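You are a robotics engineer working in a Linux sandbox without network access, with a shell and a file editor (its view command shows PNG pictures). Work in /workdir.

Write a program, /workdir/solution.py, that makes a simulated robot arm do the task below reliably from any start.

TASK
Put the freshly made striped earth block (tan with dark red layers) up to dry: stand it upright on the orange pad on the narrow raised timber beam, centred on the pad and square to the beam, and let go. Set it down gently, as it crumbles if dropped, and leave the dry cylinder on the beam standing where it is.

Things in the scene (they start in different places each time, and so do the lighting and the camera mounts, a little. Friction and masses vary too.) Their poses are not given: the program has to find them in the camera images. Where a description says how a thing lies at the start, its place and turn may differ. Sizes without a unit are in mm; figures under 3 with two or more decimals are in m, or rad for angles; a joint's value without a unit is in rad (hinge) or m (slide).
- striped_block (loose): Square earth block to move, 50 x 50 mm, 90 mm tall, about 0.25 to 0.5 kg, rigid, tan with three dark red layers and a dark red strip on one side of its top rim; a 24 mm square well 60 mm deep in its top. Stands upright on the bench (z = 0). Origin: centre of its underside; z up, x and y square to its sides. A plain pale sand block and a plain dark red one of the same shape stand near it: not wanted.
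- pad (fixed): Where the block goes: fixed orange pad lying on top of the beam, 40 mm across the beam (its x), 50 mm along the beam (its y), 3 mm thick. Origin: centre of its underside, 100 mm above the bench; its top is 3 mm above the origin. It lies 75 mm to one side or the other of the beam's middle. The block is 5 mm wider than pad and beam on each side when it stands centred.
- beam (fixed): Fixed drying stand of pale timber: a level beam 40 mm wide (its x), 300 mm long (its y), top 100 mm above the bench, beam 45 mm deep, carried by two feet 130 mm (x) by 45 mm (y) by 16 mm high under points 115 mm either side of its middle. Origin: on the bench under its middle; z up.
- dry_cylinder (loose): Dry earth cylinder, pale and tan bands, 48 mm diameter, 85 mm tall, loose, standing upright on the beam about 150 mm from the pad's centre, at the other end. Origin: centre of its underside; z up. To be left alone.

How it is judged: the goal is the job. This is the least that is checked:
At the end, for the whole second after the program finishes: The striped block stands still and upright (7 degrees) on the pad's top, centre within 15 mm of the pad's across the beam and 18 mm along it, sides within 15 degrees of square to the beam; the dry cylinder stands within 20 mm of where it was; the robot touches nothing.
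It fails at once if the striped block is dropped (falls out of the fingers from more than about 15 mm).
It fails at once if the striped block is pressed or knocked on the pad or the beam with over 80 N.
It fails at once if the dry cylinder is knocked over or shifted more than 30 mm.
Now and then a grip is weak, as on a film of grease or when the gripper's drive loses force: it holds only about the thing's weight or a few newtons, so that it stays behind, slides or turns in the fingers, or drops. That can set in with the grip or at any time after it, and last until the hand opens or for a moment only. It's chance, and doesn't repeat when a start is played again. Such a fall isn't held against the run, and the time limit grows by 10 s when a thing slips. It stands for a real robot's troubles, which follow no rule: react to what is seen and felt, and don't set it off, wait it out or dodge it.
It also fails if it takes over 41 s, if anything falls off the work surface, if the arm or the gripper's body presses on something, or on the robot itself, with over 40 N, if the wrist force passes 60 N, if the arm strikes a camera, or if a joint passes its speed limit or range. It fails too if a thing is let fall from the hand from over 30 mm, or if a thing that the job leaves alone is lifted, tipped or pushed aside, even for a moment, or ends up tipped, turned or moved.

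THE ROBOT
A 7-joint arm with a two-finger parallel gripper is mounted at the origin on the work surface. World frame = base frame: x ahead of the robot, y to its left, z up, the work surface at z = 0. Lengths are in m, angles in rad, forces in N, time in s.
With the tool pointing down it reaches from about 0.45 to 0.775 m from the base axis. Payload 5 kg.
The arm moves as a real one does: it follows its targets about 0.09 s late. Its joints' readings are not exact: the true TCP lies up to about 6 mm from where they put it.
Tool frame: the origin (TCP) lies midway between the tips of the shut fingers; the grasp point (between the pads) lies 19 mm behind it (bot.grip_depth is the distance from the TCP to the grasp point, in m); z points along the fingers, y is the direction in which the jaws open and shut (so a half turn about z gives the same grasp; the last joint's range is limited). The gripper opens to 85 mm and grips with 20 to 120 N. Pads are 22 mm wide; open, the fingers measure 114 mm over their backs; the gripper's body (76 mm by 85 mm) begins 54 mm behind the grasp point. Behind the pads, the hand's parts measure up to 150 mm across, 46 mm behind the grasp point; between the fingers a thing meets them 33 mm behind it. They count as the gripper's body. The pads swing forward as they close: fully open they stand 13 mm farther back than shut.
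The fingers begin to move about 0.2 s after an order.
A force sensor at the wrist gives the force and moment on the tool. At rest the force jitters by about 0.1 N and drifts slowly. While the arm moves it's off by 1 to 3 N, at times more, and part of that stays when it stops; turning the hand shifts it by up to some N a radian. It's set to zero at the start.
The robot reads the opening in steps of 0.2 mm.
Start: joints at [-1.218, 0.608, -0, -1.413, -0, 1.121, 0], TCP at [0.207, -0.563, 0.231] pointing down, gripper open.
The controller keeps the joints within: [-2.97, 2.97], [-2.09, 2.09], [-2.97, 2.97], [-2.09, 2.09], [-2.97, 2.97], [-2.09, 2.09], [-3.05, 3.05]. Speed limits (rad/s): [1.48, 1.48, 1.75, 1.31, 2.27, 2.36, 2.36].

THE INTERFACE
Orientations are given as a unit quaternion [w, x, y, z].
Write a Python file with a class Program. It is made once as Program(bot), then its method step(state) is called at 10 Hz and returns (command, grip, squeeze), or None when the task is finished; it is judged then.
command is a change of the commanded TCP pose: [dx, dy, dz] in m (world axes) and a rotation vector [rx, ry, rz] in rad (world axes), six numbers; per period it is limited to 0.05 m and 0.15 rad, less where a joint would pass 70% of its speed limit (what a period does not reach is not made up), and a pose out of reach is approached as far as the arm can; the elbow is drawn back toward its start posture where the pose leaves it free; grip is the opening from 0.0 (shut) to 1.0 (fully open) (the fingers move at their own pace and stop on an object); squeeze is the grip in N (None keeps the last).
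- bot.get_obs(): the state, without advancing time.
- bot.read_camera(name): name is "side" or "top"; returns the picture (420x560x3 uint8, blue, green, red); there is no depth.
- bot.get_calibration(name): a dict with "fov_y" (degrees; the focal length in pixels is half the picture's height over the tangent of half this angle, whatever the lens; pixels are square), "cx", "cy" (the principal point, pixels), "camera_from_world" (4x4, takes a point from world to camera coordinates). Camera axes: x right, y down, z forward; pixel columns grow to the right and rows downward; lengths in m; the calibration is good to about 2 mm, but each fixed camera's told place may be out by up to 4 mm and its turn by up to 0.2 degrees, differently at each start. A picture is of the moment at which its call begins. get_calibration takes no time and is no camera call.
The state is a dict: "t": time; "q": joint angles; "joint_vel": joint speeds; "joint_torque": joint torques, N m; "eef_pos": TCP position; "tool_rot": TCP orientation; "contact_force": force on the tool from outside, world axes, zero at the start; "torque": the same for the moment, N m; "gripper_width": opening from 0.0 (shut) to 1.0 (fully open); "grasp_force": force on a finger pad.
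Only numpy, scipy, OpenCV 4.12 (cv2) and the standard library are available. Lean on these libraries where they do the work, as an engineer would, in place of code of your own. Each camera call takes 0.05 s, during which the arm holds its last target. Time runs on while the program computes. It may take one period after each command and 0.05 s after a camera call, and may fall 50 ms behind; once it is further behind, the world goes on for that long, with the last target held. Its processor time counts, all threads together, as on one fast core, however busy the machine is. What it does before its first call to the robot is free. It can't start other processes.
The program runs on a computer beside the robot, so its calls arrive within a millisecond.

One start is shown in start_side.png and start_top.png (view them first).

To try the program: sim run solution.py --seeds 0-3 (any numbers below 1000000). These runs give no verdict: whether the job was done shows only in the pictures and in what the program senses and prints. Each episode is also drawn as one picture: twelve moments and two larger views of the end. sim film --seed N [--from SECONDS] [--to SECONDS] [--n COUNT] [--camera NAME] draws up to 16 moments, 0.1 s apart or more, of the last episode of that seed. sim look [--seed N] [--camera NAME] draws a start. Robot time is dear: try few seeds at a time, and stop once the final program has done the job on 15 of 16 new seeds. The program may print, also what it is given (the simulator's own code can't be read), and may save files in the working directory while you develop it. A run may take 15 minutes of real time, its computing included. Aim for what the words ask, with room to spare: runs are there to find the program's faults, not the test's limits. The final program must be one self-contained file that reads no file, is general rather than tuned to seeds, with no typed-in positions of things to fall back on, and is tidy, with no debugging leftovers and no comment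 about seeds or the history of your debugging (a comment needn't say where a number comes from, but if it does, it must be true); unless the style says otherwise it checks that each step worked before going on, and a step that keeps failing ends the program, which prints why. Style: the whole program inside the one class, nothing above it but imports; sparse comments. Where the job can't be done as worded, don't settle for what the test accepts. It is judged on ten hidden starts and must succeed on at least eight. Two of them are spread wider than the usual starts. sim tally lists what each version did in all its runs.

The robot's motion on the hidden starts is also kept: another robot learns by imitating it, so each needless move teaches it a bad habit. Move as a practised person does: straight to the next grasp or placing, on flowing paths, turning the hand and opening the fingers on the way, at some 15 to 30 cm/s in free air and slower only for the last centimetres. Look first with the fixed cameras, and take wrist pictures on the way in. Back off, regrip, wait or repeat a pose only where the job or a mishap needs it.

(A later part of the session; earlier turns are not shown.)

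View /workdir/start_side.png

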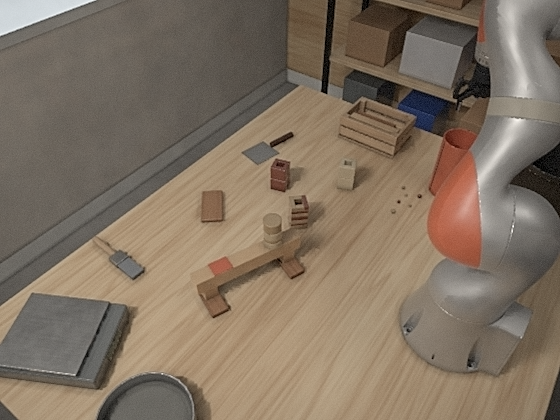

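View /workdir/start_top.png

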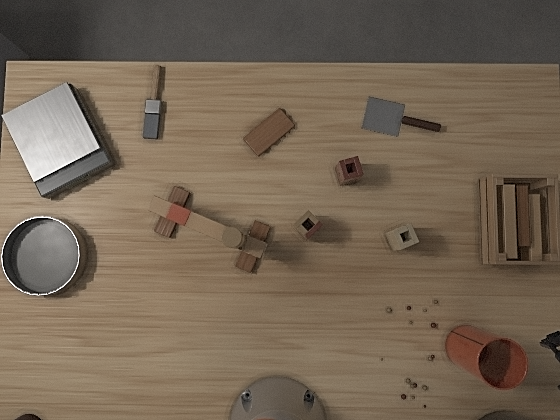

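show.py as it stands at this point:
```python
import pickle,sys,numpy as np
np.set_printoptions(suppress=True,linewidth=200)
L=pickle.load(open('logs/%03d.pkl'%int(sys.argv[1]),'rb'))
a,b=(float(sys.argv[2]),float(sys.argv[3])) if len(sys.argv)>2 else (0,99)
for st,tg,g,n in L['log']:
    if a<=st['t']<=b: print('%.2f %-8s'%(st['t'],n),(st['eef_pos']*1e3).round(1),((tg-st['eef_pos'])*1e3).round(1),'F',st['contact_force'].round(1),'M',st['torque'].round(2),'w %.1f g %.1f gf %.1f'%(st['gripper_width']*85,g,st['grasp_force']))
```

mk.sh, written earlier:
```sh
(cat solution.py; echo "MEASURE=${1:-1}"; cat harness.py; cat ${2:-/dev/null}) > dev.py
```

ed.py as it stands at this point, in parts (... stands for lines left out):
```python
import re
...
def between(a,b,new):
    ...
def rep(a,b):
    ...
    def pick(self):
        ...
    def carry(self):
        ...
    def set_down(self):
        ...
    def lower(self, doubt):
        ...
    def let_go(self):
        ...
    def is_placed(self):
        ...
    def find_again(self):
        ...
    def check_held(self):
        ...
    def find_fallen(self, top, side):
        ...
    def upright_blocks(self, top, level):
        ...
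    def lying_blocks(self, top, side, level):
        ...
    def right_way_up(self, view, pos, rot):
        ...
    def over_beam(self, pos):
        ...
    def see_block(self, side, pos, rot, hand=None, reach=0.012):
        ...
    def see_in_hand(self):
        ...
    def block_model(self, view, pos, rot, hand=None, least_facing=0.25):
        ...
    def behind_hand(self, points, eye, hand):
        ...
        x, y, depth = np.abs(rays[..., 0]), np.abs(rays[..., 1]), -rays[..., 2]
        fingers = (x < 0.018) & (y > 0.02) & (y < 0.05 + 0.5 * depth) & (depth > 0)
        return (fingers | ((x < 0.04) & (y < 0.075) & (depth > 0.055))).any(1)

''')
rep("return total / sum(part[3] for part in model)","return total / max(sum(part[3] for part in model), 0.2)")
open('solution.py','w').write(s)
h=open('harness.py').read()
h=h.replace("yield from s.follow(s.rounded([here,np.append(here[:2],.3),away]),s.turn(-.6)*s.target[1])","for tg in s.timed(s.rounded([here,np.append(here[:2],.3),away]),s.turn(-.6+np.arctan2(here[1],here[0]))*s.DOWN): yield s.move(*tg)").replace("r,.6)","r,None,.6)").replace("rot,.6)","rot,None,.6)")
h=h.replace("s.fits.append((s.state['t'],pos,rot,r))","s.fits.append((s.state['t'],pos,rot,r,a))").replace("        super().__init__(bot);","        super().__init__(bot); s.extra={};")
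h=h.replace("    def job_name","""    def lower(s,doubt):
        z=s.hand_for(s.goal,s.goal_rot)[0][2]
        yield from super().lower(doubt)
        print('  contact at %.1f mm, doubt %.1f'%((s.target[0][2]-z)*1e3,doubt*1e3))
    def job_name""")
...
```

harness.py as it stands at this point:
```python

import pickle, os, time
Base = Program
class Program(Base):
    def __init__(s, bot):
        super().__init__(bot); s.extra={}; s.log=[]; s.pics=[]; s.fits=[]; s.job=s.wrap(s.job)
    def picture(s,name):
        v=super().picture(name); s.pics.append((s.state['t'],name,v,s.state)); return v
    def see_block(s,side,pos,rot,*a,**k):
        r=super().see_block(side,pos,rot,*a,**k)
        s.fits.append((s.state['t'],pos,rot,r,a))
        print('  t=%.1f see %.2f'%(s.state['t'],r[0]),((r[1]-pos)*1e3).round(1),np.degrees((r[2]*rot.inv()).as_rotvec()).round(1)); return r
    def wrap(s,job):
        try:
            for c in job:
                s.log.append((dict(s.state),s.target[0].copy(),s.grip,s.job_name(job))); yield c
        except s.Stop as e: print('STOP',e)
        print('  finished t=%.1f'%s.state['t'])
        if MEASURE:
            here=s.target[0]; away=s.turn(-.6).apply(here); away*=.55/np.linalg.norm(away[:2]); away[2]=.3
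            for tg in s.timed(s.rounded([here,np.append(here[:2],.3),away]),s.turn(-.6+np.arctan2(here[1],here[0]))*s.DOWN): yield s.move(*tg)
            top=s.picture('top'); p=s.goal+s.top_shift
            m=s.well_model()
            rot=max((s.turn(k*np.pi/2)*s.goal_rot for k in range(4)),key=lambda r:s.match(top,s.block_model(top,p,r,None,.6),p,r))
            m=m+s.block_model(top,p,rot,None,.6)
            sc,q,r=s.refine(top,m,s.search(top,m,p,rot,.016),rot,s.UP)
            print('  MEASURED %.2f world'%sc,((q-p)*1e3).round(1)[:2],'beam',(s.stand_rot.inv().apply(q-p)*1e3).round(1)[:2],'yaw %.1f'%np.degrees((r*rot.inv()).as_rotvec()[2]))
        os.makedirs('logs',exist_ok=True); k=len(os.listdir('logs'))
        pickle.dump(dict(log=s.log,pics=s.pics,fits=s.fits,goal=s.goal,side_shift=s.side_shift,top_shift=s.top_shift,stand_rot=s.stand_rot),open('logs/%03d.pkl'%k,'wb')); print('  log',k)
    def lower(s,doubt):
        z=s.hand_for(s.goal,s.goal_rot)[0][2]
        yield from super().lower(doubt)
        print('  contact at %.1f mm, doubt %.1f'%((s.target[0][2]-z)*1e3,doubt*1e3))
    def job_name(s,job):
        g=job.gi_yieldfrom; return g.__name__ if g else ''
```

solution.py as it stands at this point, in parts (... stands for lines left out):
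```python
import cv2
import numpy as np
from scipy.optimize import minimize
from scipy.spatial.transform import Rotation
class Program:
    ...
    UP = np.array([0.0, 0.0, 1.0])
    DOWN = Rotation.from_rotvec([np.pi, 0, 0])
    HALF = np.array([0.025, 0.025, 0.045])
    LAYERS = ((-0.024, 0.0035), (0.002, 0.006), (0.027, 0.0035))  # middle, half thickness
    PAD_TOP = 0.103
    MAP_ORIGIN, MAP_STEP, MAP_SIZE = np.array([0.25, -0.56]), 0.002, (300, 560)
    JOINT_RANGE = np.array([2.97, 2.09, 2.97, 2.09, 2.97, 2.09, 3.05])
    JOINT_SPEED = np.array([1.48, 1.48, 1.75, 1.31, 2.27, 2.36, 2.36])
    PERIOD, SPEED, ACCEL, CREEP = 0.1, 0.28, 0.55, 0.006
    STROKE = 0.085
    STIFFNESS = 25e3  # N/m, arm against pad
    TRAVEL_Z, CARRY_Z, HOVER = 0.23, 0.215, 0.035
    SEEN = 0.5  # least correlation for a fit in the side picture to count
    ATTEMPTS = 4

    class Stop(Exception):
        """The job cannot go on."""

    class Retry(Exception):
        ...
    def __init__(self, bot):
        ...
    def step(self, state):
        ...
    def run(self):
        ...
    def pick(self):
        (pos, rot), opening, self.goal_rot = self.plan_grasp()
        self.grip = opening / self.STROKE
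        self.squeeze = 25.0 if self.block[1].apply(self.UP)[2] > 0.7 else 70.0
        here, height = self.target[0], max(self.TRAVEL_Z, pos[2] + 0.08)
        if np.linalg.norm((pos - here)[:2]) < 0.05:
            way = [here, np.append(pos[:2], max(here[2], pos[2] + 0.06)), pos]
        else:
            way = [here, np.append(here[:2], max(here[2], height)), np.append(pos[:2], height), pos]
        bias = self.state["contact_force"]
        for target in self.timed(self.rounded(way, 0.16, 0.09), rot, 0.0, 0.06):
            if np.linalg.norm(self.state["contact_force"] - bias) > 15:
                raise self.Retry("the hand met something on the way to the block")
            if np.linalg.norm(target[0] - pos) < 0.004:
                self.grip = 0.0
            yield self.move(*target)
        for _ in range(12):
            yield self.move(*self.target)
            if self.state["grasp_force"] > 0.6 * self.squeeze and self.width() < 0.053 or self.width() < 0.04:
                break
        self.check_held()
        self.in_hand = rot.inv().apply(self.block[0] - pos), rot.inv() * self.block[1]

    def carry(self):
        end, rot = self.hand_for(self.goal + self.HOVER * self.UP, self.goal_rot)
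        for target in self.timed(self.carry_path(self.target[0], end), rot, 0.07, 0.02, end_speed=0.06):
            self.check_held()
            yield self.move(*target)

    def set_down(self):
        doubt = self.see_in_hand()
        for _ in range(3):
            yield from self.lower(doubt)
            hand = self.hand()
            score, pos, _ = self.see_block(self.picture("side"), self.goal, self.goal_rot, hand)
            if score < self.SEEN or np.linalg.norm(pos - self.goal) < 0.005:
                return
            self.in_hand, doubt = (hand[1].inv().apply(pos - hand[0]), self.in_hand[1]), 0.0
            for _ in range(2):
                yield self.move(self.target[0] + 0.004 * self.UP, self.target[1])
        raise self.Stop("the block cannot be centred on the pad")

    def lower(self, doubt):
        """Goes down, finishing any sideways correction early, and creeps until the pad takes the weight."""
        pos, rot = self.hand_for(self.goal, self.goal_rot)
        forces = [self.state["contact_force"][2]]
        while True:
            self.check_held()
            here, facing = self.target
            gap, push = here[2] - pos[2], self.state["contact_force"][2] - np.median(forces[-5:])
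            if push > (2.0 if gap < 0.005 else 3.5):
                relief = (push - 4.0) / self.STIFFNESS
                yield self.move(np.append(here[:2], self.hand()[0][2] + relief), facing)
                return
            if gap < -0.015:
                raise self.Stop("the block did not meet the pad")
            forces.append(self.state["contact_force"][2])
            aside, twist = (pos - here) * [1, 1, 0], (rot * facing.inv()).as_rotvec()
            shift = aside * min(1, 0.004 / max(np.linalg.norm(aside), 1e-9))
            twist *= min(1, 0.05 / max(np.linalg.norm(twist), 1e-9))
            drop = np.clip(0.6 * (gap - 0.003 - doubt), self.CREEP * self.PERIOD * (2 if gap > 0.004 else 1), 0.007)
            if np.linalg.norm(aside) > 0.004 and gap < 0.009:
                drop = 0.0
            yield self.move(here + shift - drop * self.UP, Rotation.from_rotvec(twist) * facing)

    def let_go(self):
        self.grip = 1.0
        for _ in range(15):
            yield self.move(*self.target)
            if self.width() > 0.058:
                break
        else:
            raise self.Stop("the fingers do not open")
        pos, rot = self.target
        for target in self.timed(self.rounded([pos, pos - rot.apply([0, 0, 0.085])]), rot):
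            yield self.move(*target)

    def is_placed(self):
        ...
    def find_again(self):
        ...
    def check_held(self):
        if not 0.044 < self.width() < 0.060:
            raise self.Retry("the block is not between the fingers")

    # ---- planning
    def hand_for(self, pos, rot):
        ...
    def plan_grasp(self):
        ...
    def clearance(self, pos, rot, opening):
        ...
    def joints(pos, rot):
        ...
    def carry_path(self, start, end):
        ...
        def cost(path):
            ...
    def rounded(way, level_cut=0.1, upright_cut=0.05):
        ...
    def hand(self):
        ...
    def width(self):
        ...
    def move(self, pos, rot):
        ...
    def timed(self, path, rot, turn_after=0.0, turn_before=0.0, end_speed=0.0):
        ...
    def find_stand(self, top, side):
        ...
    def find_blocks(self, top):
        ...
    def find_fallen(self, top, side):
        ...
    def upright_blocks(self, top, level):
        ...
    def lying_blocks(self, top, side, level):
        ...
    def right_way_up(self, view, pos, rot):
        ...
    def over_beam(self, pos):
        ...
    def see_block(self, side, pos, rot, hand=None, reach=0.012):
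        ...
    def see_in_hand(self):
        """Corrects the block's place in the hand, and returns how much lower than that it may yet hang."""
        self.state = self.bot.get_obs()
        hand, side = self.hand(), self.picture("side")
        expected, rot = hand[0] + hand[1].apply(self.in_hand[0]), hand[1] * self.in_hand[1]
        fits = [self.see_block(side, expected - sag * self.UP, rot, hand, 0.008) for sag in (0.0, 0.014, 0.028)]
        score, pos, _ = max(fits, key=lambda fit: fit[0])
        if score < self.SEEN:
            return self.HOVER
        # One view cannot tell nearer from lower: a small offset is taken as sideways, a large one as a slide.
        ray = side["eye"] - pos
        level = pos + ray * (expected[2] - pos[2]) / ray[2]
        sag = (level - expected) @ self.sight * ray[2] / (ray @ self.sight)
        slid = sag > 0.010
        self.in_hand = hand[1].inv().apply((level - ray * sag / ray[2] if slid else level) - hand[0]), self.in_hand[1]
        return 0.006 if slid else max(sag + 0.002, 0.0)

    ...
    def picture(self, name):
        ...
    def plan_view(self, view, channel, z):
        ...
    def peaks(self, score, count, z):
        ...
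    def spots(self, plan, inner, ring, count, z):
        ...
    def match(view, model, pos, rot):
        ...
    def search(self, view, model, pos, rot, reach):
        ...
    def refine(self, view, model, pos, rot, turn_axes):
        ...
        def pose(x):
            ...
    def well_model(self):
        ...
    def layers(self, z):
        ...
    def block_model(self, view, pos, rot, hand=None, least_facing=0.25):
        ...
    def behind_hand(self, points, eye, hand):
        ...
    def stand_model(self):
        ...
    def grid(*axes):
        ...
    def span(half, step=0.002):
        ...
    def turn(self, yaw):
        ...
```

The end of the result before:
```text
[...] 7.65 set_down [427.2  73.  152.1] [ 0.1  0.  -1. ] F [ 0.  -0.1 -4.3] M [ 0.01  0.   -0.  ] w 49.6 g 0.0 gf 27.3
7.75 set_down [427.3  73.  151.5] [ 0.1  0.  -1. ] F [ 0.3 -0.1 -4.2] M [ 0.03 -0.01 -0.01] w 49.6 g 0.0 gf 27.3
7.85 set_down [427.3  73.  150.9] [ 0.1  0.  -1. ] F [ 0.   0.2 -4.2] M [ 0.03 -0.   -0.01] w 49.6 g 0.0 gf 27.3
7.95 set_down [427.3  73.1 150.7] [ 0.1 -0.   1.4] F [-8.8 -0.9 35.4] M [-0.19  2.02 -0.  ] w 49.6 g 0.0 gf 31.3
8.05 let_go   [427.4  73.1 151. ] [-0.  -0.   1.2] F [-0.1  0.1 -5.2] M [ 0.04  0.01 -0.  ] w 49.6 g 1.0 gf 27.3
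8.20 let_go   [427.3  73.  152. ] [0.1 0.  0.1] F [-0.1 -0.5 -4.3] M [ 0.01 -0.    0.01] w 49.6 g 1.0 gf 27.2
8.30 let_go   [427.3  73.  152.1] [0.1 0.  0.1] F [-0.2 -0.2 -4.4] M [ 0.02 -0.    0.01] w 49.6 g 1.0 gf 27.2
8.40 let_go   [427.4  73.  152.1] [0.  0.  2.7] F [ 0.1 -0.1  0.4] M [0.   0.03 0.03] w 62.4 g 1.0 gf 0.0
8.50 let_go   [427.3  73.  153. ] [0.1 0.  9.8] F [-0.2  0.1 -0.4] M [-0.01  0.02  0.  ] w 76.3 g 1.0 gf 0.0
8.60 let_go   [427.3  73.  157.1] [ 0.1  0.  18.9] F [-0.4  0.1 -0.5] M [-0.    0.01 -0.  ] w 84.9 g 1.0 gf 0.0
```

```bash
cd /workdir; cat > ed3.py <<'E'
exec(open('ed.py').read().split('rep("0.1,')[0])
rep("PERIOD, SPEED, ACCEL, CREEP = 0.1, 0.28, 0.55, 0.006","PERIOD, SPEED, ACCEL = 0.1, 0.28, 0.55")
rep("    STIFFNESS = 25e3  # N/m, arm against pad\n","""    STIFFNESS = 12e3  # divided by the reach squared: N/m of the arm pressing down
    DROOP = 0.0077  # how much lower the hand is than it reads, per metre of reach
""")
between("    def lower(","    def let_go",'''    def lower(self, doubt):
        """Goes down, finishing any sideways correction early, and creeps until the pad takes the weight."""
        pos, rot = self.hand_for(self.goal, self.goal_rot)
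        per_newton = pos[:2] @ pos[:2] / self.STIFFNESS
        forces, touches = [self.state["contact_force"][2]], 0
        while True:
            self.check_held()
            (here, facing), force = self.target, self.state["contact_force"][2]
            gap = here[2] - pos[2]
            if force - np.median(forces[-5:]) > (2.0 if gap < 0.003 + doubt else 3.5):
                touches += 1
                if touches == 2:
                    return
                self.target = np.append(here[:2], here[2]), facing
                yield self.move(np.append(here[:2], self.hand()[0][2]), facing)
                continue
            if gap < -0.015:
                raise self.Stop("the block did not meet the pad")
            forces.append(force)
            aside, twist = (pos - here) * [1, 1, 0], (rot * facing.inv()).as_rotvec()
            shift = aside * min(1, 0.004 / max(np.linalg.norm(aside), 1e-9))
            twist *= min(1, 0.05 / max(np.linalg.norm(twist), 1e-9))
            creep = per_newton * (32 if gap > 0.002 and not self.slipped else 15)
            drop = np.clip(0.65 * (gap - 0.0015 - doubt), creep, 0.008)
            if np.linalg.norm(aside) > 0.004 and gap < 0.005 + doubt:
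                drop = 0.0
            yield self.move(here + shift - drop * self.UP, Rotation.from_rotvec(twist) * facing)

''')
rep("                self.target = np.append(here[:2], here[2]), facing\n","")
rep("""        self.check_held()
        self.in_hand = rot.inv().apply(self.block[0] - pos), rot.inv() * self.block[1]
""","""        self.hold, self.slipped = self.state["grasp_force"], False
        self.check_held()
        droop = self.DROOP * (np.hypot(*self.goal[:2]) - np.hypot(*pos[:2]))
        self.in_hand = rot.inv().apply(self.block[0] - pos), rot.inv() * self.block[1]
        self.in_hand = self.in_hand[0] - droop * self.in_hand[1].apply(self.UP), self.in_hand[1]
""")
rep("""        self.in_hand = rot.inv().apply(self.block[0] - pos), rot.inv() * self.block[1]
        self.in_hand = self.in_hand[0] - droop * self.in_hand[1].apply(self.UP), self.in_hand[1]
""","""        middle = self.block[0] - droop * self.block[1].apply(self.UP)
        self.in_hand = rot.inv().apply(middle - pos), rot.inv() * self.block[1]
""")
rep("""            raise self.Retry("the block is not between the fingers")
""","""            raise self.Retry("the block is not between the fingers")
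        self.slipped |= abs(self.state["grasp_force"] - self.hold) > 0.25 * self.squeeze
""")
rep("""        slid = sag > 0.010
""","""        slid = sag > (0.003 if self.slipped else 0.009)
""")
rep("return 0.006 if slid else max(sag + 0.002, 0.0)","return 0.004 if slid else max(sag + 0.003, 0.0)")
rep("a small offset is taken as sideways, a large one as a slide.","a small offset is taken as sideways, unless a slip was felt.")
rep("""            for _ in range(2):
                yield self.move(self.target[0] + 0.004 * self.UP, self.target[1])
""","""            for _ in range(2):
                yield self.move(self.target[0] + 0.002 * self.UP, self.target[1])
""")
open('solution.py','w').write(s)
h=open('harness.py').read()
h=h.replace("doubt %.1f'%((s.target[0][2]-z)*1e3,doubt*1e3))","doubt %.1f'%((s.target[0][2]-z)*1e3,doubt*1e3),'slipped',s.slipped,'r %.2f->%.2f'%(np.hypot(*s.block[0][:2]),np.hypot(*s.goal[:2])))")
open('harness.py','w').write(h)
E
python3 ed3.py; sh mk.sh 0; sim run dev.py --seeds 6-13 | grep -v -e drawn -e printed | sed 's/(forces.*limit)//'
```

```text
seed 6: ran (10.35 s)
  peaks : {'wrist_N': 7.24, 'joint_speed': 0.58}
      t=6.2 see 0.84 [-0.2 -2.8  0. ] [ 0.  -0.   0.9]
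      t=6.2 see 0.31 [-6.2  5.5  0. ] [ 0.  -0.   0.6]
      t=6.2 see 0.32 [ 1.2 -5.   0. ] [ 0.  -0.   0.4]
      contact at 0.1 mm, doubt 0.7 slipped False r 0.72->0.43
      t=7.8 see 0.85 [-0.7 -0.   0. ] [0.  0.  0.6]
      t=9.0 see 0.86 [-0.4 -0.   0. ] [0.  0.  0.4]
    Done: the block stands 0.4 mm from the pad's centre, 0 degrees from square.
      finished t=9.0
      log 8
seed 7: ran (9.88 s, 0.13 s of it while the program computed)
  peaks : {'wrist_N': 12.46, 'joint_speed': 0.59}
      t=6.0 see 0.74 [ 2.  -0.2  0. ] [ 0.   0.  -0.1]
      t=6.0 see 0.76 [12.8 -8.2  0. ] [-0.   0.   0.7]
      t=6.0 see 0.22 [ 4.3 -2.9  0. ] [ 0.   0.  -0.4]
      contact at -0.3 mm, doubt 1.7 slipped False r 0.46->0.67
      t=7.4 see 0.74 [-0.2 -0.6  0. ] [ 0.   0.  -0.2]
      t=8.5 see 0.82 [0.2 0.3 0. ] [0.  0.  0.9]
    Done: the block stands 0.4 mm from the pad's centre, 1 degrees from square.
      finished t=8.5
      log 9
seed 8: ran (10.17 s, 0.12 s of it while the program computed)
  peaks : {'wrist_N': 12.67, 'joint_speed': 0.55}
      t=6.3 see 0.76 [ 2.3 -0.6  0. ] [0.  0.  0.2]
      t=6.3 see 0.75 [10.1 -6.9  0. ] [0.  0.  0.4]
      t=6.3 see 0.21 [ 3.8 -1.6  0. ] [-0.  -0.  -0.6]
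      contact at -0.2 mm, doubt 0.1 slipped False r 0.51->0.58
      t=7.7 see 0.78 [-1.5 -0.1  0. ] [ 0.   0.  -0.6]
      t=8.8 see 0.77 [-0.7  0.1  0. ] [0.  0.  0.5]
    Done: the block stands 0.7 mm from the pad's centre, 0 degrees from square.
      finished t=8.8
      log 11
seed 9: ran (10.6 s, 0.05 s of it while the program computed)
  peaks : {'wrist_N': 7.92, 'joint_speed': 0.37}
      t=6.8 see 0.69 [6.2 1.5 0. ] [ 0.  -0.  -0.1]
      t=6.8 see 0.69 [14.1 -4.6  0. ] [ 0.  -0.   0.1]
      t=6.8 see 0.17 [7.3 0.5 0. ] [ 0.   0.  -1.2]
      contact at -0.0 mm, doubt 0.0 slipped False r 0.69->0.59
      t=8.1 see 0.74 [-1.1  0.   0. ] [0. 0. 0.]
      t=9.2 see 0.80 [-0.6  0.1  0. ] [0.  0.  0.4]
    Done: the block stands 0.6 mm from the pad's centre, 0 degrees from square.
      finished t=9.2
      log 10
seed 10: ran (9.95 s)
  peaks : {'wrist_N': 11.35, 'joint_speed': 0.51}
      t=6.0 see 0.73 [2.6 2.4 0. ] [0.  0.  0.9]
      t=6.0 see 0.77 [11.9 -4.8  0. ] [-0.   0.   0.8]
      t=6.0 see 0.31 [ 3.7 -2.1  0. ] [ 0.   0.  -1.5]
      contact at -0.3 mm, doubt 2.8 slipped False r 0.46->0.65
      t=7.5 see 0.75 [-0.4 -1.5  0. ] [0. 0. 0.]
      t=8.6 see 0.87 [ 0.  -0.7  0. ] [0.  0.  1.3]
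    Done: the block stands 0.7 mm from the pad's centre, 1 degrees from square.
      finished t=8.6
      log 12
seed 11: ran (9.75 s)
  peaks : {'wrist_N': 8.67, 'joint_speed': 0.56}
      t=6.0 see 0.73 [ 2.1 -1.8  0. ] [-0.  -0.   0.1]
      t=6.0 see 0.79 [11.6 -9.4  0. ] [ 0.   0.  -0.2]
      t=6.0 see 0.26 [ 3.3 -6.3  0. ] [ 0.   0.  -1.7]
      contact at -0.2 mm, doubt 0.4 slipped False r 0.44->0.64
      t=7.2 see 0.75 [-1.9 -0.8  0. ] [ 0.   0.  -1.6]
      t=8.4 see 0.84 [-1.2  0.2  0. ] [ 0.  0. -0.]
    Done: the block stands 1.2 mm from the pad's centre, 0 degrees from square.
      finished t=8.4
      log 13
seed 12: ran (11.17 s, 0.12 s of it while the program computed)
  peaks : {'wrist_N': 5.97, 'joint_speed': 0.35}
      t=6.4 see 0.59 [-3.3  7.5  0. ] [ 0.  -0.   1.1]
      t=6.4 see 0.63 [6.  0.6 0. ] [ 0.  -0.   0.1]
      t=6.4 see 0.11 [-3.1  6.4  0. ] [-0.   0.  -0.2]
      contact at -2.4 mm, doubt 4.0 slipped True r 0.54->0.65
      t=8.7 see 0.73 [-2.1  1.8  0. ] [0.  0.  1.2]
      t=9.8 see 0.79 [-2.2  1.6  0. ] [0.  0.  1.2]
    Done: the block stands 2.7 mm from the pad's centre, 1 degrees from square.
      finished t=9.8
      log 14
seed 13: ran (9.65 s)
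  peaks : {'wrist_N': 11.02, 'joint_speed': 0.37}
      t=5.4 see 0.59 [3.7 2.4 0. ] [-0.   0.  -0.4]
      t=5.4 see 0.61 [11.6 -6.5  0. ] [ 0.  -0.  -0.6]
      t=5.4 see 0.12 [3.3 0.1 0. ] [-0.  -0.   0.8]
      contact at -0.2 mm, doubt 2.3 slipped False r 0.52->0.50
      t=7.2 see 0.69 [-0.1 -0.   0. ] [0.  0.  0.2]
      t=8.3 see 0.78 [-0.6 -0.   0. ] [ 0.   0.  -0.3]
    Done: the block stands 0.6 mm from the pad's centre, 0 degrees from square.
      finished t=8.3
      log 15
8 run
```

```bash
cd /workdir; python3 show.py 14 3 7 | cut -c1-15,55-; cat > inj.py <<'E'
Logged = Program
class Program(Logged):
    n=0; tries=0
    def carry(s):
        s.tries+=1; s.n=0
        yield from super().carry()
    def move(s,pos,rot):
        c,g,q=super().move(pos,rot)
        if s.tries==1 and s.grip==0:
            s.n+=1
            if A<=s.n<B: g=0.66
        return c,g,q
    def carry(s):
        s.tries+=1; s.n=0
        if s.tries==1 and A<0:
            for _ in range(4): yield s.move(*s.target)
        yield from super().carry()
    def find_fallen(s,top,side):
        try: super().find_fallen(top,side)
        finally: print('  fallen',s.block[0].round(3),s.block[1].apply(s.UP).round(2))
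    def plan_grasp(s):
        r=super().plan_grasp(); print('  grasp t=%.1f'%s.state['t'],r[0][0].round(3),r[0][1].apply(s.UP).round(2),r[1]); return r
E
(cat inj.py; echo "A,B=-1,9") > i.py; sh mk.sh 0 i.py; sim run dev.py --seeds 14 | sed 's/(forces.*limit)//'
(cat inj.py; echo "A,B=9,13") > i.py; sh mk.sh 0 i.py; sim run dev.py --seeds 15-16 | sed 's/(forces.*limit)//'
```

```text
3.02 pick     [9] F [-0.4 -0.6 -1.4] M [ 0.   -0.01  0.01] w 85.1 g 1.0 gf 0.0
3.12 pick     [5] F [-0.5 -0.2 -0.7] M [ 0.02 -0.02  0.  ] w 85.1 g 1.0 gf 0.0
3.22 pick     [F [-0.8 -0.2 -0.9] M [-0.   -0.03  0.04] w 85.1 g 0.0 gf 0.0
3.32 pick     [F [-0.1 -0.1 -0.1] M [-0.02 -0.02  0.01] w 85.1 g 0.0 gf 0.0
3.42 pick     [F [ 0.   0.  -0.6] M [-0.   -0.    0.01] w 85.1 g 0.0 gf 0.0
3.52 pick     [-0.6 -0.   0. ] M [ 0.02 -0.02  0.01] w 72.8 g 0.0 gf 0.0
3.62 pick     [2 -1.9  0.8] M [-0.14 -0.06  0.  ] w 58.8 g 0.0 gf 0.0
3.72 carry    [F [-0.6 -0.3  1.6] M [-0.16  0.02  0.01] w 49.6 g 0.0 gf 26.9
3.82 carry    [F [-0.8 -0.  -3.6] M [-0.01  0.01  0.  ] w 49.6 g 0.0 gf 26.7
3.92 carry    [F [-0.6  0.6 -3.4] M [ 0.   -0.04  0.01] w 49.6 g 0.0 gf 26.7
4.02 carry    [F [-0.1  0.7 -3.3] M [-0.02 -0.    0.02] w 49.6 g 0.0 gf 26.6
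4.12 carry    [F [-0.4  0.1 -3.5] M [ 0.01 -0.02  0.  ] w 49.6 g 0.0 gf 26.6
4.22 carry    [F [-0.9  0.8 -3.8] M [-0.01 -0.02  0.02] w 49.6 g 0.0 gf 26.6
4.32 carry    [F [-0.4  1.2 -4.3] M [-0.   -0.03  0.01] w 49.6 g 0.0 gf 26.6
4.42 carry    [F [-0.5 -0.7 -2.5] M [-0.07 -0.02  0.02] w 49.6 g 0.0 gf 24.0
4.52 carry    [-0.7 -2.1 -1.4] M [-0.1  -0.03  0.01] w 49.4 g 0.0 gf 33.3
4.62 carry    [-0.8 -1.7 -1.6] M [-0.1   0.03  0.01] w 49.4 g 0.0 gf 33.3
4.72 carry    [-0.3 -1.2 -2. ] M [-0.06 -0.   -0.01] w 49.4 g 0.0 gf 33.3
4.82 carry    [ 0.1 -0.6 -2.1] M [-0.   -0.02  0.  ] w 49.4 g 0.0 gf 33.3
4.92 carry    [ 0.3  0.1 -2.3] M [-0.01 -0.03  0.  ] w 49.4 g 0.0 gf 33.3
5.02 carry    [ 0.3  0.3 -2.4] M [-0.   -0.01  0.01] w 49.4 g 0.0 gf 33.3
5.12 carry    [-1.2 -0.9 -2.6] M [ 0.   -0.04  0.01] w 49.4 g 0.0 gf 33.3
5.22 carry    [-1.   0.3 -2.8] M [-0.02 -0.03  0.01] w 49.4 g 0.0 gf 33.3
5.32 carry    [-0.6 -0.1 -2.7] M [-0.   -0.03  0.01] w 49.4 g 0.0 gf 33.3
5.42 carry    [-0.6  0.5 -3.2] M [-0.01 -0.06  0.  ] w 49.4 g 0.0 gf 33.3
5.52 carry    [ 0.3 -0.  -2.3] M [-0.   -0.06  0.03] w 49.4 g 0.0 gf 33.3
5.62 carry    [-0.3 -0.5 -3.7] M [ 0.01 -0.08  0.02] w 49.4 g 0.0 gf 33.3
5.72 carry    [F [ 0.4 -0.3 -3.3] M [ 0.   -0.07 -0.  ] w 49.4 g 0.0 gf 33.3
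5.82 carry    [F [ 0.2  0.3 -2.4] M [ 0.02 -0.07  0.01] w 49.4 g 0.0 gf 33.3
5.92 carry    [F [ 0.7  0.1 -2. ] M [ 0.05 -0.05 -0.01] w 49.4 g 0.0 gf 33.3
6.02 carry    [F [-0.1 -0.  -2.6] M [-0.   -0.02  0.01] w 49.4 g 0.0 gf 33.3
6.12 carry    [F [-0.8 -0.4 -1.1] M [ 0.06 -0.01 -0.01] w 49.4 g 0.0 gf 33.3
6.22 carry    [F [-1.1  1.5 -1.1] M [ 0.12  0.05 -0.  ] w 49.4 g 0.0 gf 33.3
6.32 carry    [F [-1.3  1.2 -2.5] M [0.12 0.07 0.01] w 49.4 g 0.0 gf 33.3
6.42 set_down [F [-0.7  0.7 -3.5] M [ 0.1   0.08 -0.  ] w 49.4 g 0.0 gf 33.3
6.57 set_down [F [-0.6  0.4 -1.9] M [ 0.08 -0.07  0.01] w 49.4 g 0.0 gf 33.3
6.67 set_down [-0.4 -1.  -2.4] M [-0.01  0.01  0.  ] w 49.4 g 0.0 gf 33.3
6.77 set_down [-0.2 -0.1 -2.6] M [ 0.03 -0.02  0.02] w 49.4 g 0.0 gf 33.3
6.87 set_down [-0.5 -0.3 -2.9] M [ 0.02 -0.01  0.01] w 49.4 g 0.0 gf 33.3
6.97 set_down [ 0.3  0.3 -2.3] M [-0.    0.01 -0.01] w 49.4 g 0.0 gf 33.3
seed 14: ran (12.2 s)
  peaks : {'wrist_N': 11.23, 'joint_speed': 0.34}
  printed:
      grasp t=0.0 [ 0.383 -0.411  0.05 ] [-0. -0. -1.] 0.085
    Trying again: the block is not between the fingers
      t=3.9 see 0.86 [1.9 0.7 0. ] [ 0.   0.  -0.1]
      t=3.9 see 0.27 [-24.6  28.5   0. ] [0.  0.  7.6]
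      grasp t=3.9 [ 0.385 -0.41   0.05 ] [-0. -0. -1.] 0.085
      t=8.2 see 0.81 [1.2 1.8 0. ] [-0.   0.  -0.8]
      t=8.2 see 0.81 [11.5 -8.7  0. ] [ 0.   0.  -1.1]
      t=8.2 see 0.29 [ 4.4 -0.5  0. ] [ 0.  -0.   1.3]
      contact at -0.2 mm, doubt 3.9 slipped False r 0.56->0.63
      t=9.7 see 0.80 [ 0.7 -0.3  0. ] [ 0.   0.  -0.4]
      t=10.8 see 0.81 [ 0.3 -0.4  0. ] [0.  0.  0.1]
    Done: the block stands 0.5 mm from the pad's centre, 0 degrees from square.
      finished t=10.8
      log 16
seed 14 drawn, picture: /workdir/pics/film_33_14.png
1 run
seed 15: ran (17.0 s, 0.5 s of it while the program computed)
  peaks : {'wrist_N': 10.11, 'joint_speed': 0.46}
  printed:
      grasp t=0.0 [ 0.621 -0.13   0.05 ] [-0. -0. -1.] 0.085
    Trying again: the block is not between the fingers
      t=5.7 see 0.19 [23.3  8.   0. ] [  0.    0.  -17.1]
      t=5.7 see 0.16 [7.7 9.  0. ] [0.  0.  5.2]
      t=8.0 see 0.29 [11.4 -8.7  0. ] [ 0.   0.  -1.8]
      t=8.0 see 0.38 [-1.3  5.7  0. ] [ 0.   0.  15.7]
      t=8.0 see 0.78 [-1.5 -0.3  0. ] [0.  0.  1.3]
      t=8.0 see 0.22 [-12.4 -20.6   0. ] [-0.  -0.  36.3]
      t=8.0 see 0.18 [-13.1  33.6   0. ] [ 0.   0.  30.5]
      fallen [ 0.641 -0.04   0.045] [0. 0. 1.]
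      grasp t=8.0 [ 0.641 -0.04   0.05 ] [-0. -0. -1.] 0.085
      t=13.2 see 0.73 [2.8 1.9 0. ] [-0.  -0.   1.2]
      t=13.2 see 0.76 [12.9 -5.5  0. ] [-0.  0.  1.]
      t=13.2 see 0.27 [4.3 0.7 0. ] [-0.   0.   1.9]
      contact at -0.1 mm, doubt 2.2 slipped False r 0.64->0.67
      t=14.5 see 0.77 [-1.2  0.2  0. ] [0.  0.  0.9]
      t=15.7 see 0.80 [-1.1  0.5  0. ] [0.  0.  2.1]
    Done: the block stands 1.2 mm from the pad's centre, 2 degrees from square.
      finished t=15.7
      log 17
seed 16: ran (26.17 s, 0.67 s of it while the program computed)
  peaks : {'wrist_N': 10.51, 'joint_speed': 0.63}
  printed:
      grasp t=0.0 [ 0.502 -0.152  0.05 ] [-0. -0. -1.] 0.085
    Trying again: the block is not between the fingers
      t=5.4 see 0.22 [16.6 -8.7  0. ] [ 0.   0.  -8.3]
      t=5.4 see 0.16 [  0.2 -32.5   0. ] [  0.    0.  -14.1]
      t=7.3 see 0.88 [ 2.1 -2.2  0. ] [0. 0. 1.]
      t=7.3 see 0.88 [ 2.1 -2.2  0. ] [0. 0. 1.]
      t=7.3 see 0.02 [-1.   4.1  0. ] [ 0.   0.  29.3]
      fallen [0.412 0.014 0.025] [0.34 0.94 0.  ]
      grasp t=7.3 [0.416 0.026 0.021] [-0.29 -0.81 -0.5 ] 0.085
      t=13.4 see 0.64 [ 0.6 -3.7  0. ] [ 0.   0.  -0.7]
      t=13.4 see 0.67 [  9.8 -12.1   0. ] [ 0.   0.  -0.3]
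      t=13.4 see 0.20 [ 0.7 -4.6  0. ] [ 0.  0. -1.]
      contact at -2.0 mm, doubt 1.4 slipped False r 0.41->0.61
      t=15.1 see 0.72 [-1.   0.6  0. ] [ 0.   0.  -0.7]
      t=16.3 see 0.50 [-1.7  1.4  0. ] [0.  0.  0.3]
    Trying again: the block is not seen square and centred on the pad
      t=16.8 see -0.04 [13.4 17.2  0. ] [ 0.   0.  -3.1]
      t=16.8 see 0.51 [-1.7  1.4  0. ] [0.  0.  0.5]
      t=18.9 see 0.29 [-7.1 33.4  0. ] [ -0.   -0.  -24.3]
      t=18.9 see 0.22 [-11.2   2.3   0. ] [ 0.   0.  -4.8]
      t=18.9 see 0.78 [ 0.5 -1.4  0. ] [0.  0.  0.2]
      t=18.9 see 0.02 [-8.3 -4.9  0. ] [0.  0.  6.6]
      fallen [0.588 0.168 0.148] [0. 0. 1.]
      grasp t=18.9 [0.588 0.168 0.153] [-0. -0. -1.] 0.085
      t=22.3 see 0.64 [ 0.5 -1.6  0. ] [-0.   0.   0.7]
      t=22.3 see 0.67 [ 10.2 -10.9   0. ] [ 0.  -0.   0.2]
      t=22.3 see 0.21 [ 1.9 -2.8  0. ] [-0.  -0.   1.1]
      contact at 0.1 mm, doubt 1.8 slipped False r 0.61->0.61
      t=23.6 see 0.72 [ 0.1 -0.4  0. ] [0.  0.  0.9]
      t=24.7 see 0.75 [ 0.1 -0.6  0. ] [ 0.   0.  -0.1]
    Done: the block stands 0.6 mm from the pad's centre, 0 degrees from square.
      finished t=24.7
      log 18
seed 15 drawn, picture: /workdir/pics/film_35_15.png
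seed 16 drawn, picture: /workdir/pics/film_35_16.png
2 run
```

View /workdir/pics/film_35_16.png

```bash
cd /workdir; sim film --seed 16 --from 8 --to 16.4 --n 12; python3 show.py 18 8.5 16.4 | awk 'NR%2'
```

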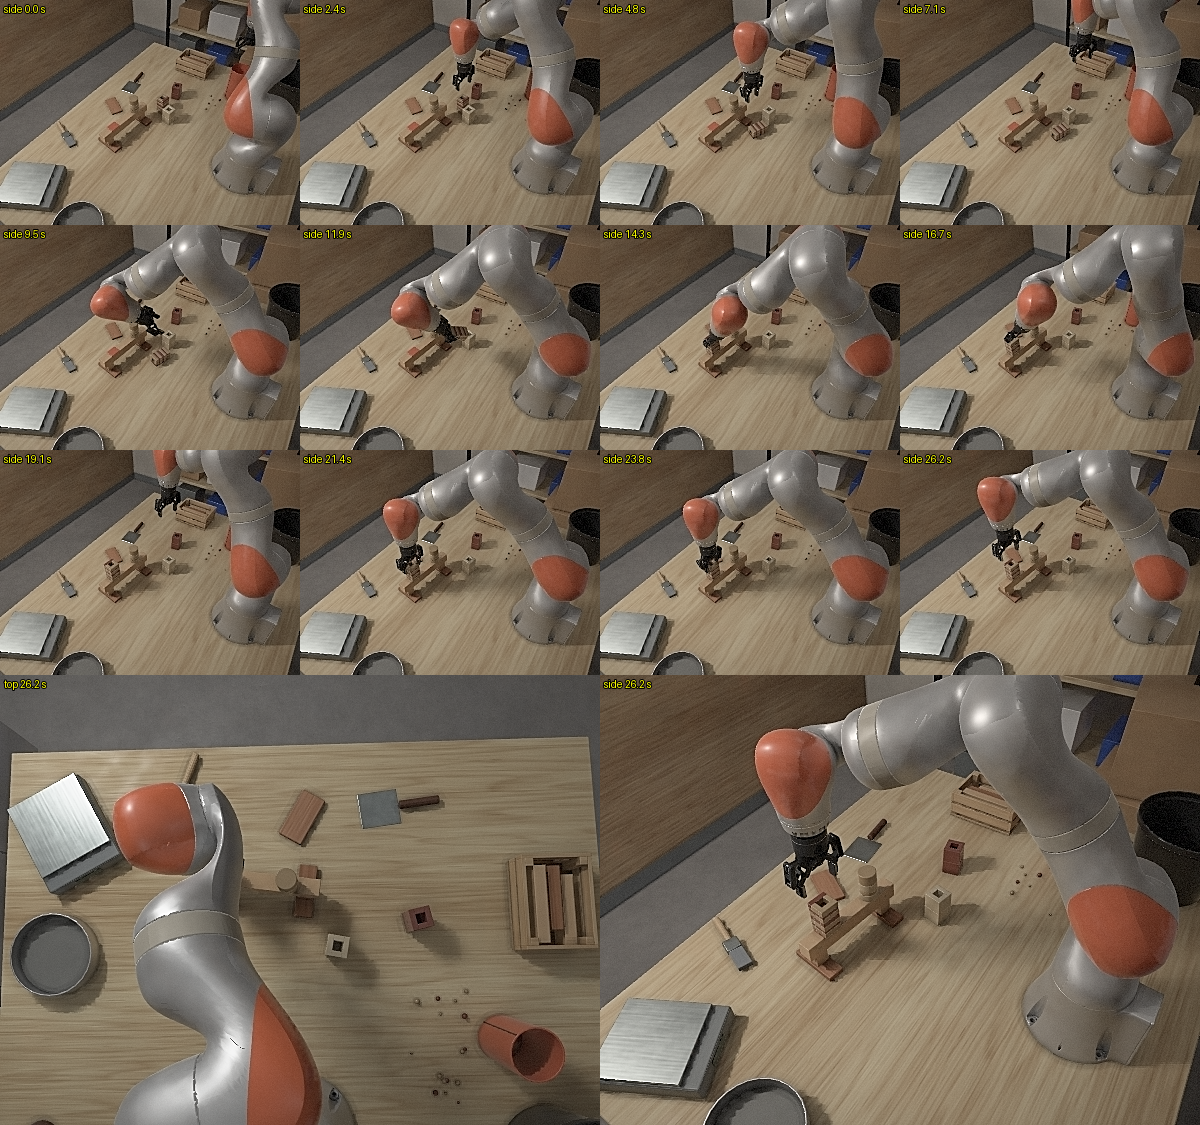

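```text
picture: /workdir/pics/part_0_16.png
8.58 pick     [ 447.7 -186.2  248.7] [-5.6 36.  -3. ] F [-0.4  1.1 -0.2] M [ 0.14 -0.23 -0.01] w 85.1 g 1.0 gf 0.0
8.78 pick     [ 441.5 -145.7  245.1] [-4.9 32.2 -3.1] F [ 1.1 -0.2 -0.8] M [ 0.25 -0.35 -0.03] w 85.1 g 1.0 gf 0.0
8.98 pick     [ 436.  -109.3  241.2] [-4.7 30.8 -5.1] F [ 1.1 -0.2 -0.1] M [ 0.34 -0.41 -0.  ] w 85.1 g 1.0 gf 0.0
9.18 pick     [430.7 -74.5 234.9] [-4.7 30.5 -8.9] F [-0.2  0.6 -0.4] M [ 0.46 -0.47  0.02] w 85.1 g 1.0 gf 0.0
9.38 pick     [425.6 -39.9 224. ] [ -4.7  30.3 -16. ] F [-0.2  0.3 -0.9] M [ 0.6  -0.48  0.01] w 85.1 g 1.0 gf 0.0
9.58 pick     [420.6  -5.9 204.2] [ -4.1  25.4 -32. ] F [0.3 0.8 0.8] M [ 0.71 -0.42 -0.  ] w 85.1 g 1.0 gf 0.0
9.78 pick     [416.8  20.4 165.3] [ -1.2   5.1 -48.2] F [0.8 1.1 0.1] M [ 0.84 -0.38 -0.01] w 85.1 g 1.0 gf 0.0
9.98 pick     [415.7  25.8 110.5] [ -0.2  -0.3 -46. ] F [ 0.3  2.  -1. ] M [ 0.94 -0.32  0.  ] w 85.1 g 1.0 gf 0.0
10.18 pick     [415.5  25.7  60.6] [  0.   -0.1 -28.9] F [-0.3  0.6 -1.2] M [ 0.94 -0.34 -0.  ] w 85.1 g 1.0 gf 0.0
10.38 pick     [415.4  25.5  30.6] [ 0.1  0.  -9.9] F [-0.4  0.2 -1.4] M [ 0.95 -0.35 -0.01] w 85.1 g 0.0 gf 0.0
10.58 pick     [415.5  25.5  21. ] [ 0.1  0.  -0.3] F [-0.1  0.3 -0.8] M [ 0.93 -0.31 -0.01] w 72.8 g 0.0 gf 0.0
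10.78 carry    [415.5  25.5  20.8] [0.  0.  3.3] F [-0.4 -0.1  1.5] M [ 0.62 -0.27 -0.11] w 49.0 g 0.0 gf 73.1
10.98 carry    [415.5  25.6  26. ] [ 0.1 -0.1 19.3] F [-0.3  0.4 -5. ] M [ 1.8  -0.62  0.  ] w 49.0 g 0.0 gf 72.9
11.18 carry    [415.6  25.6  50. ] [-0.  -0.1 39. ] F [-0.7  0.8 -5.8] M [ 1.82 -0.63  0.01] w 49.0 g 0.0 gf 72.9
11.38 carry    [415.8  25.8  95.5] [-0.2 -0.2 46.8] F [ 0.   2.1 -6.7] M [ 1.81 -0.63  0.01] w 49.0 g 0.0 gf 72.8
11.58 carry    [416.3  26.2 146.4] [ 4.5  3.5 33. ] F [ 0.5  0.4 -4.7] M [ 1.61 -0.62  0.  ] w 49.0 g 0.0 gf 72.8
11.78 carry    [422.5  31.  181.9] [11.8  9.2 21.3] F [ 0.3  0.2 -4.7] M [ 1.36 -0.57  0.  ] w 49.0 g 0.0 gf 72.8
11.98 carry    [436.4  41.9 204.5] [15.8 12.3 12.7] F [-0.5  0.5 -4.2] M [ 1.13 -0.46  0.01] w 49.0 g 0.0 gf 72.8
12.18 carry    [454.4  56.  217.7] [17.3 13.5  6.9] F [-0.8  0.1 -3.9] M [ 0.9  -0.29  0.  ] w 49.0 g 0.0 gf 72.8
12.38 carry    [474.1  71.3 224.6] [18.4 14.4  3.2] F [-0.2 -0.8 -3.7] M [ 0.65 -0.09  0.01] w 49.0 g 0.0 gf 72.8
12.58 carry    [495.2  87.6 227.5] [20.3 15.9  0.7] F [-0.  -0.2 -3.8] M [0.47 0.17 0.01] w 49.0 g 0.0 gf 72.8
12.78 carry    [518.7 105.8 227.6] [23.5 18.7 -0.9] F [ 0.7 -0.3 -4.7] M [ 0.3   0.47 -0.01] w 49.0 g 0.0 gf 72.8
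12.98 carry    [545.3 126.5 225.8] [26.  20.7 -4.4] F [-0.  -0.2 -4. ] M [ 0.18  0.75 -0.02] w 49.0 g 0.0 gf 72.8
13.18 carry    [574.4 149.5 219.3] [ 19.2  15.1 -14.4] F [-0.3 -0.5 -3.4] M [ 0.14  0.94 -0.01] w 49.0 g 0.0 gf 72.8
13.38 set_down [592.9 164.3 202.8] [  2.    3.7 -14.5] F [ 0.8  0.9 -4.3] M [0.19 0.88 0.05] w 49.0 g 0.0 gf 72.9
13.63 set_down [594.7 167.7 186.2] [  0.2   0.2 -13.9] F [-0.1  0.3 -3.5] M [0.17 0.95 0.02] w 49.0 g 0.0 gf 72.9
13.83 set_down [594.6 167.9 171.1] [ 0.2  0.1 -5.9] F [ 0.4 -0.2 -4.5] M [0.14 1.   0.  ] w 49.0 g 0.0 gf 72.9
14.03 set_down [594.6 167.9 164.8] [ 0.3  0.1 -1.6] F [ 0.5 -0.1 -4.3] M [0.12 0.96 0.02] w 49.0 g 0.0 gf 72.9
14.23 set_down [594.7 167.9 162.9] [ 0.2  0.1 -0.7] F [ 0.4  0.1 -4. ] M [ 0.15  0.98 -0.01] w 49.0 g 0.0 gf 72.9
14.43 set_down [594.7 167.9 161.9] [ 0.2  0.1 -0.6] F [ 0.1  0.  -4.1] M [0.15 0.99 0.02] w 49.0 g 0.0 gf 72.9
14.63 set_down [594.7 167.9 160.9] [ 0.2  0.1 -0.6] F [ 0.2  0.2 -4.1] M [ 0.15  0.99 -0.01] w 49.0 g 0.0 gf 72.9
14.83 set_down [594.7 167.9 160. ] [ 0.2  0.1 -0.6] F [ 0.1  0.3 -3.7] M [0.12 0.97 0.  ] w 49.0 g 0.0 gf 72.9
15.03 set_down [594.9 168.  159.3] [-0.  0.  0.] F [-2.8 -0.5  9.2] M [-0.33  0.35 -0.13] w 49.0 g 0.0 gf 74.1
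15.28 let_go   [595.  168.  159.4] [-0.1 -0.  -0.1] F [ 1.5 -0.   0.3] M [-0.03  0.3   0.03] w 49.0 g 1.0 gf 73.4
15.48 let_go   [594.9 168.  159.3] [-1.3  0.2  2.3] F [0.4 0.1 0.5] M [ 0.08  0.54 -0.  ] w 62.0 g 1.0 gf 0.0
15.68 let_go   [592.3 168.3 163.6] [-9.3  1.4 16.5] F [ 0.2 -0.  -0.1] M [0.05 0.54 0.  ] w 84.9 g 1.0 gf 0.0
15.88 let_go   [580.6 170.  184.2] [-16.    2.3  28. ] F [0.5 0.3 0.2] M [ 0.08  0.55 -0.01] w 85.1 g 1.0 gf 0.0
16.08 let_go   [563.5 172.6 214.6] [-9.4  1.2 16. ] F [0.8 0.3 1. ] M [0.07 0.51 0.  ] w 85.1 g 1.0 gf 0.0
16.28 find_again [554.2 173.9 230.8] [-1.4  0.1  2.1] F [-0.2  0.2  1. ] M [0.06 0.52 0.01] w 85.1 g 1.0 gf 0.0
```

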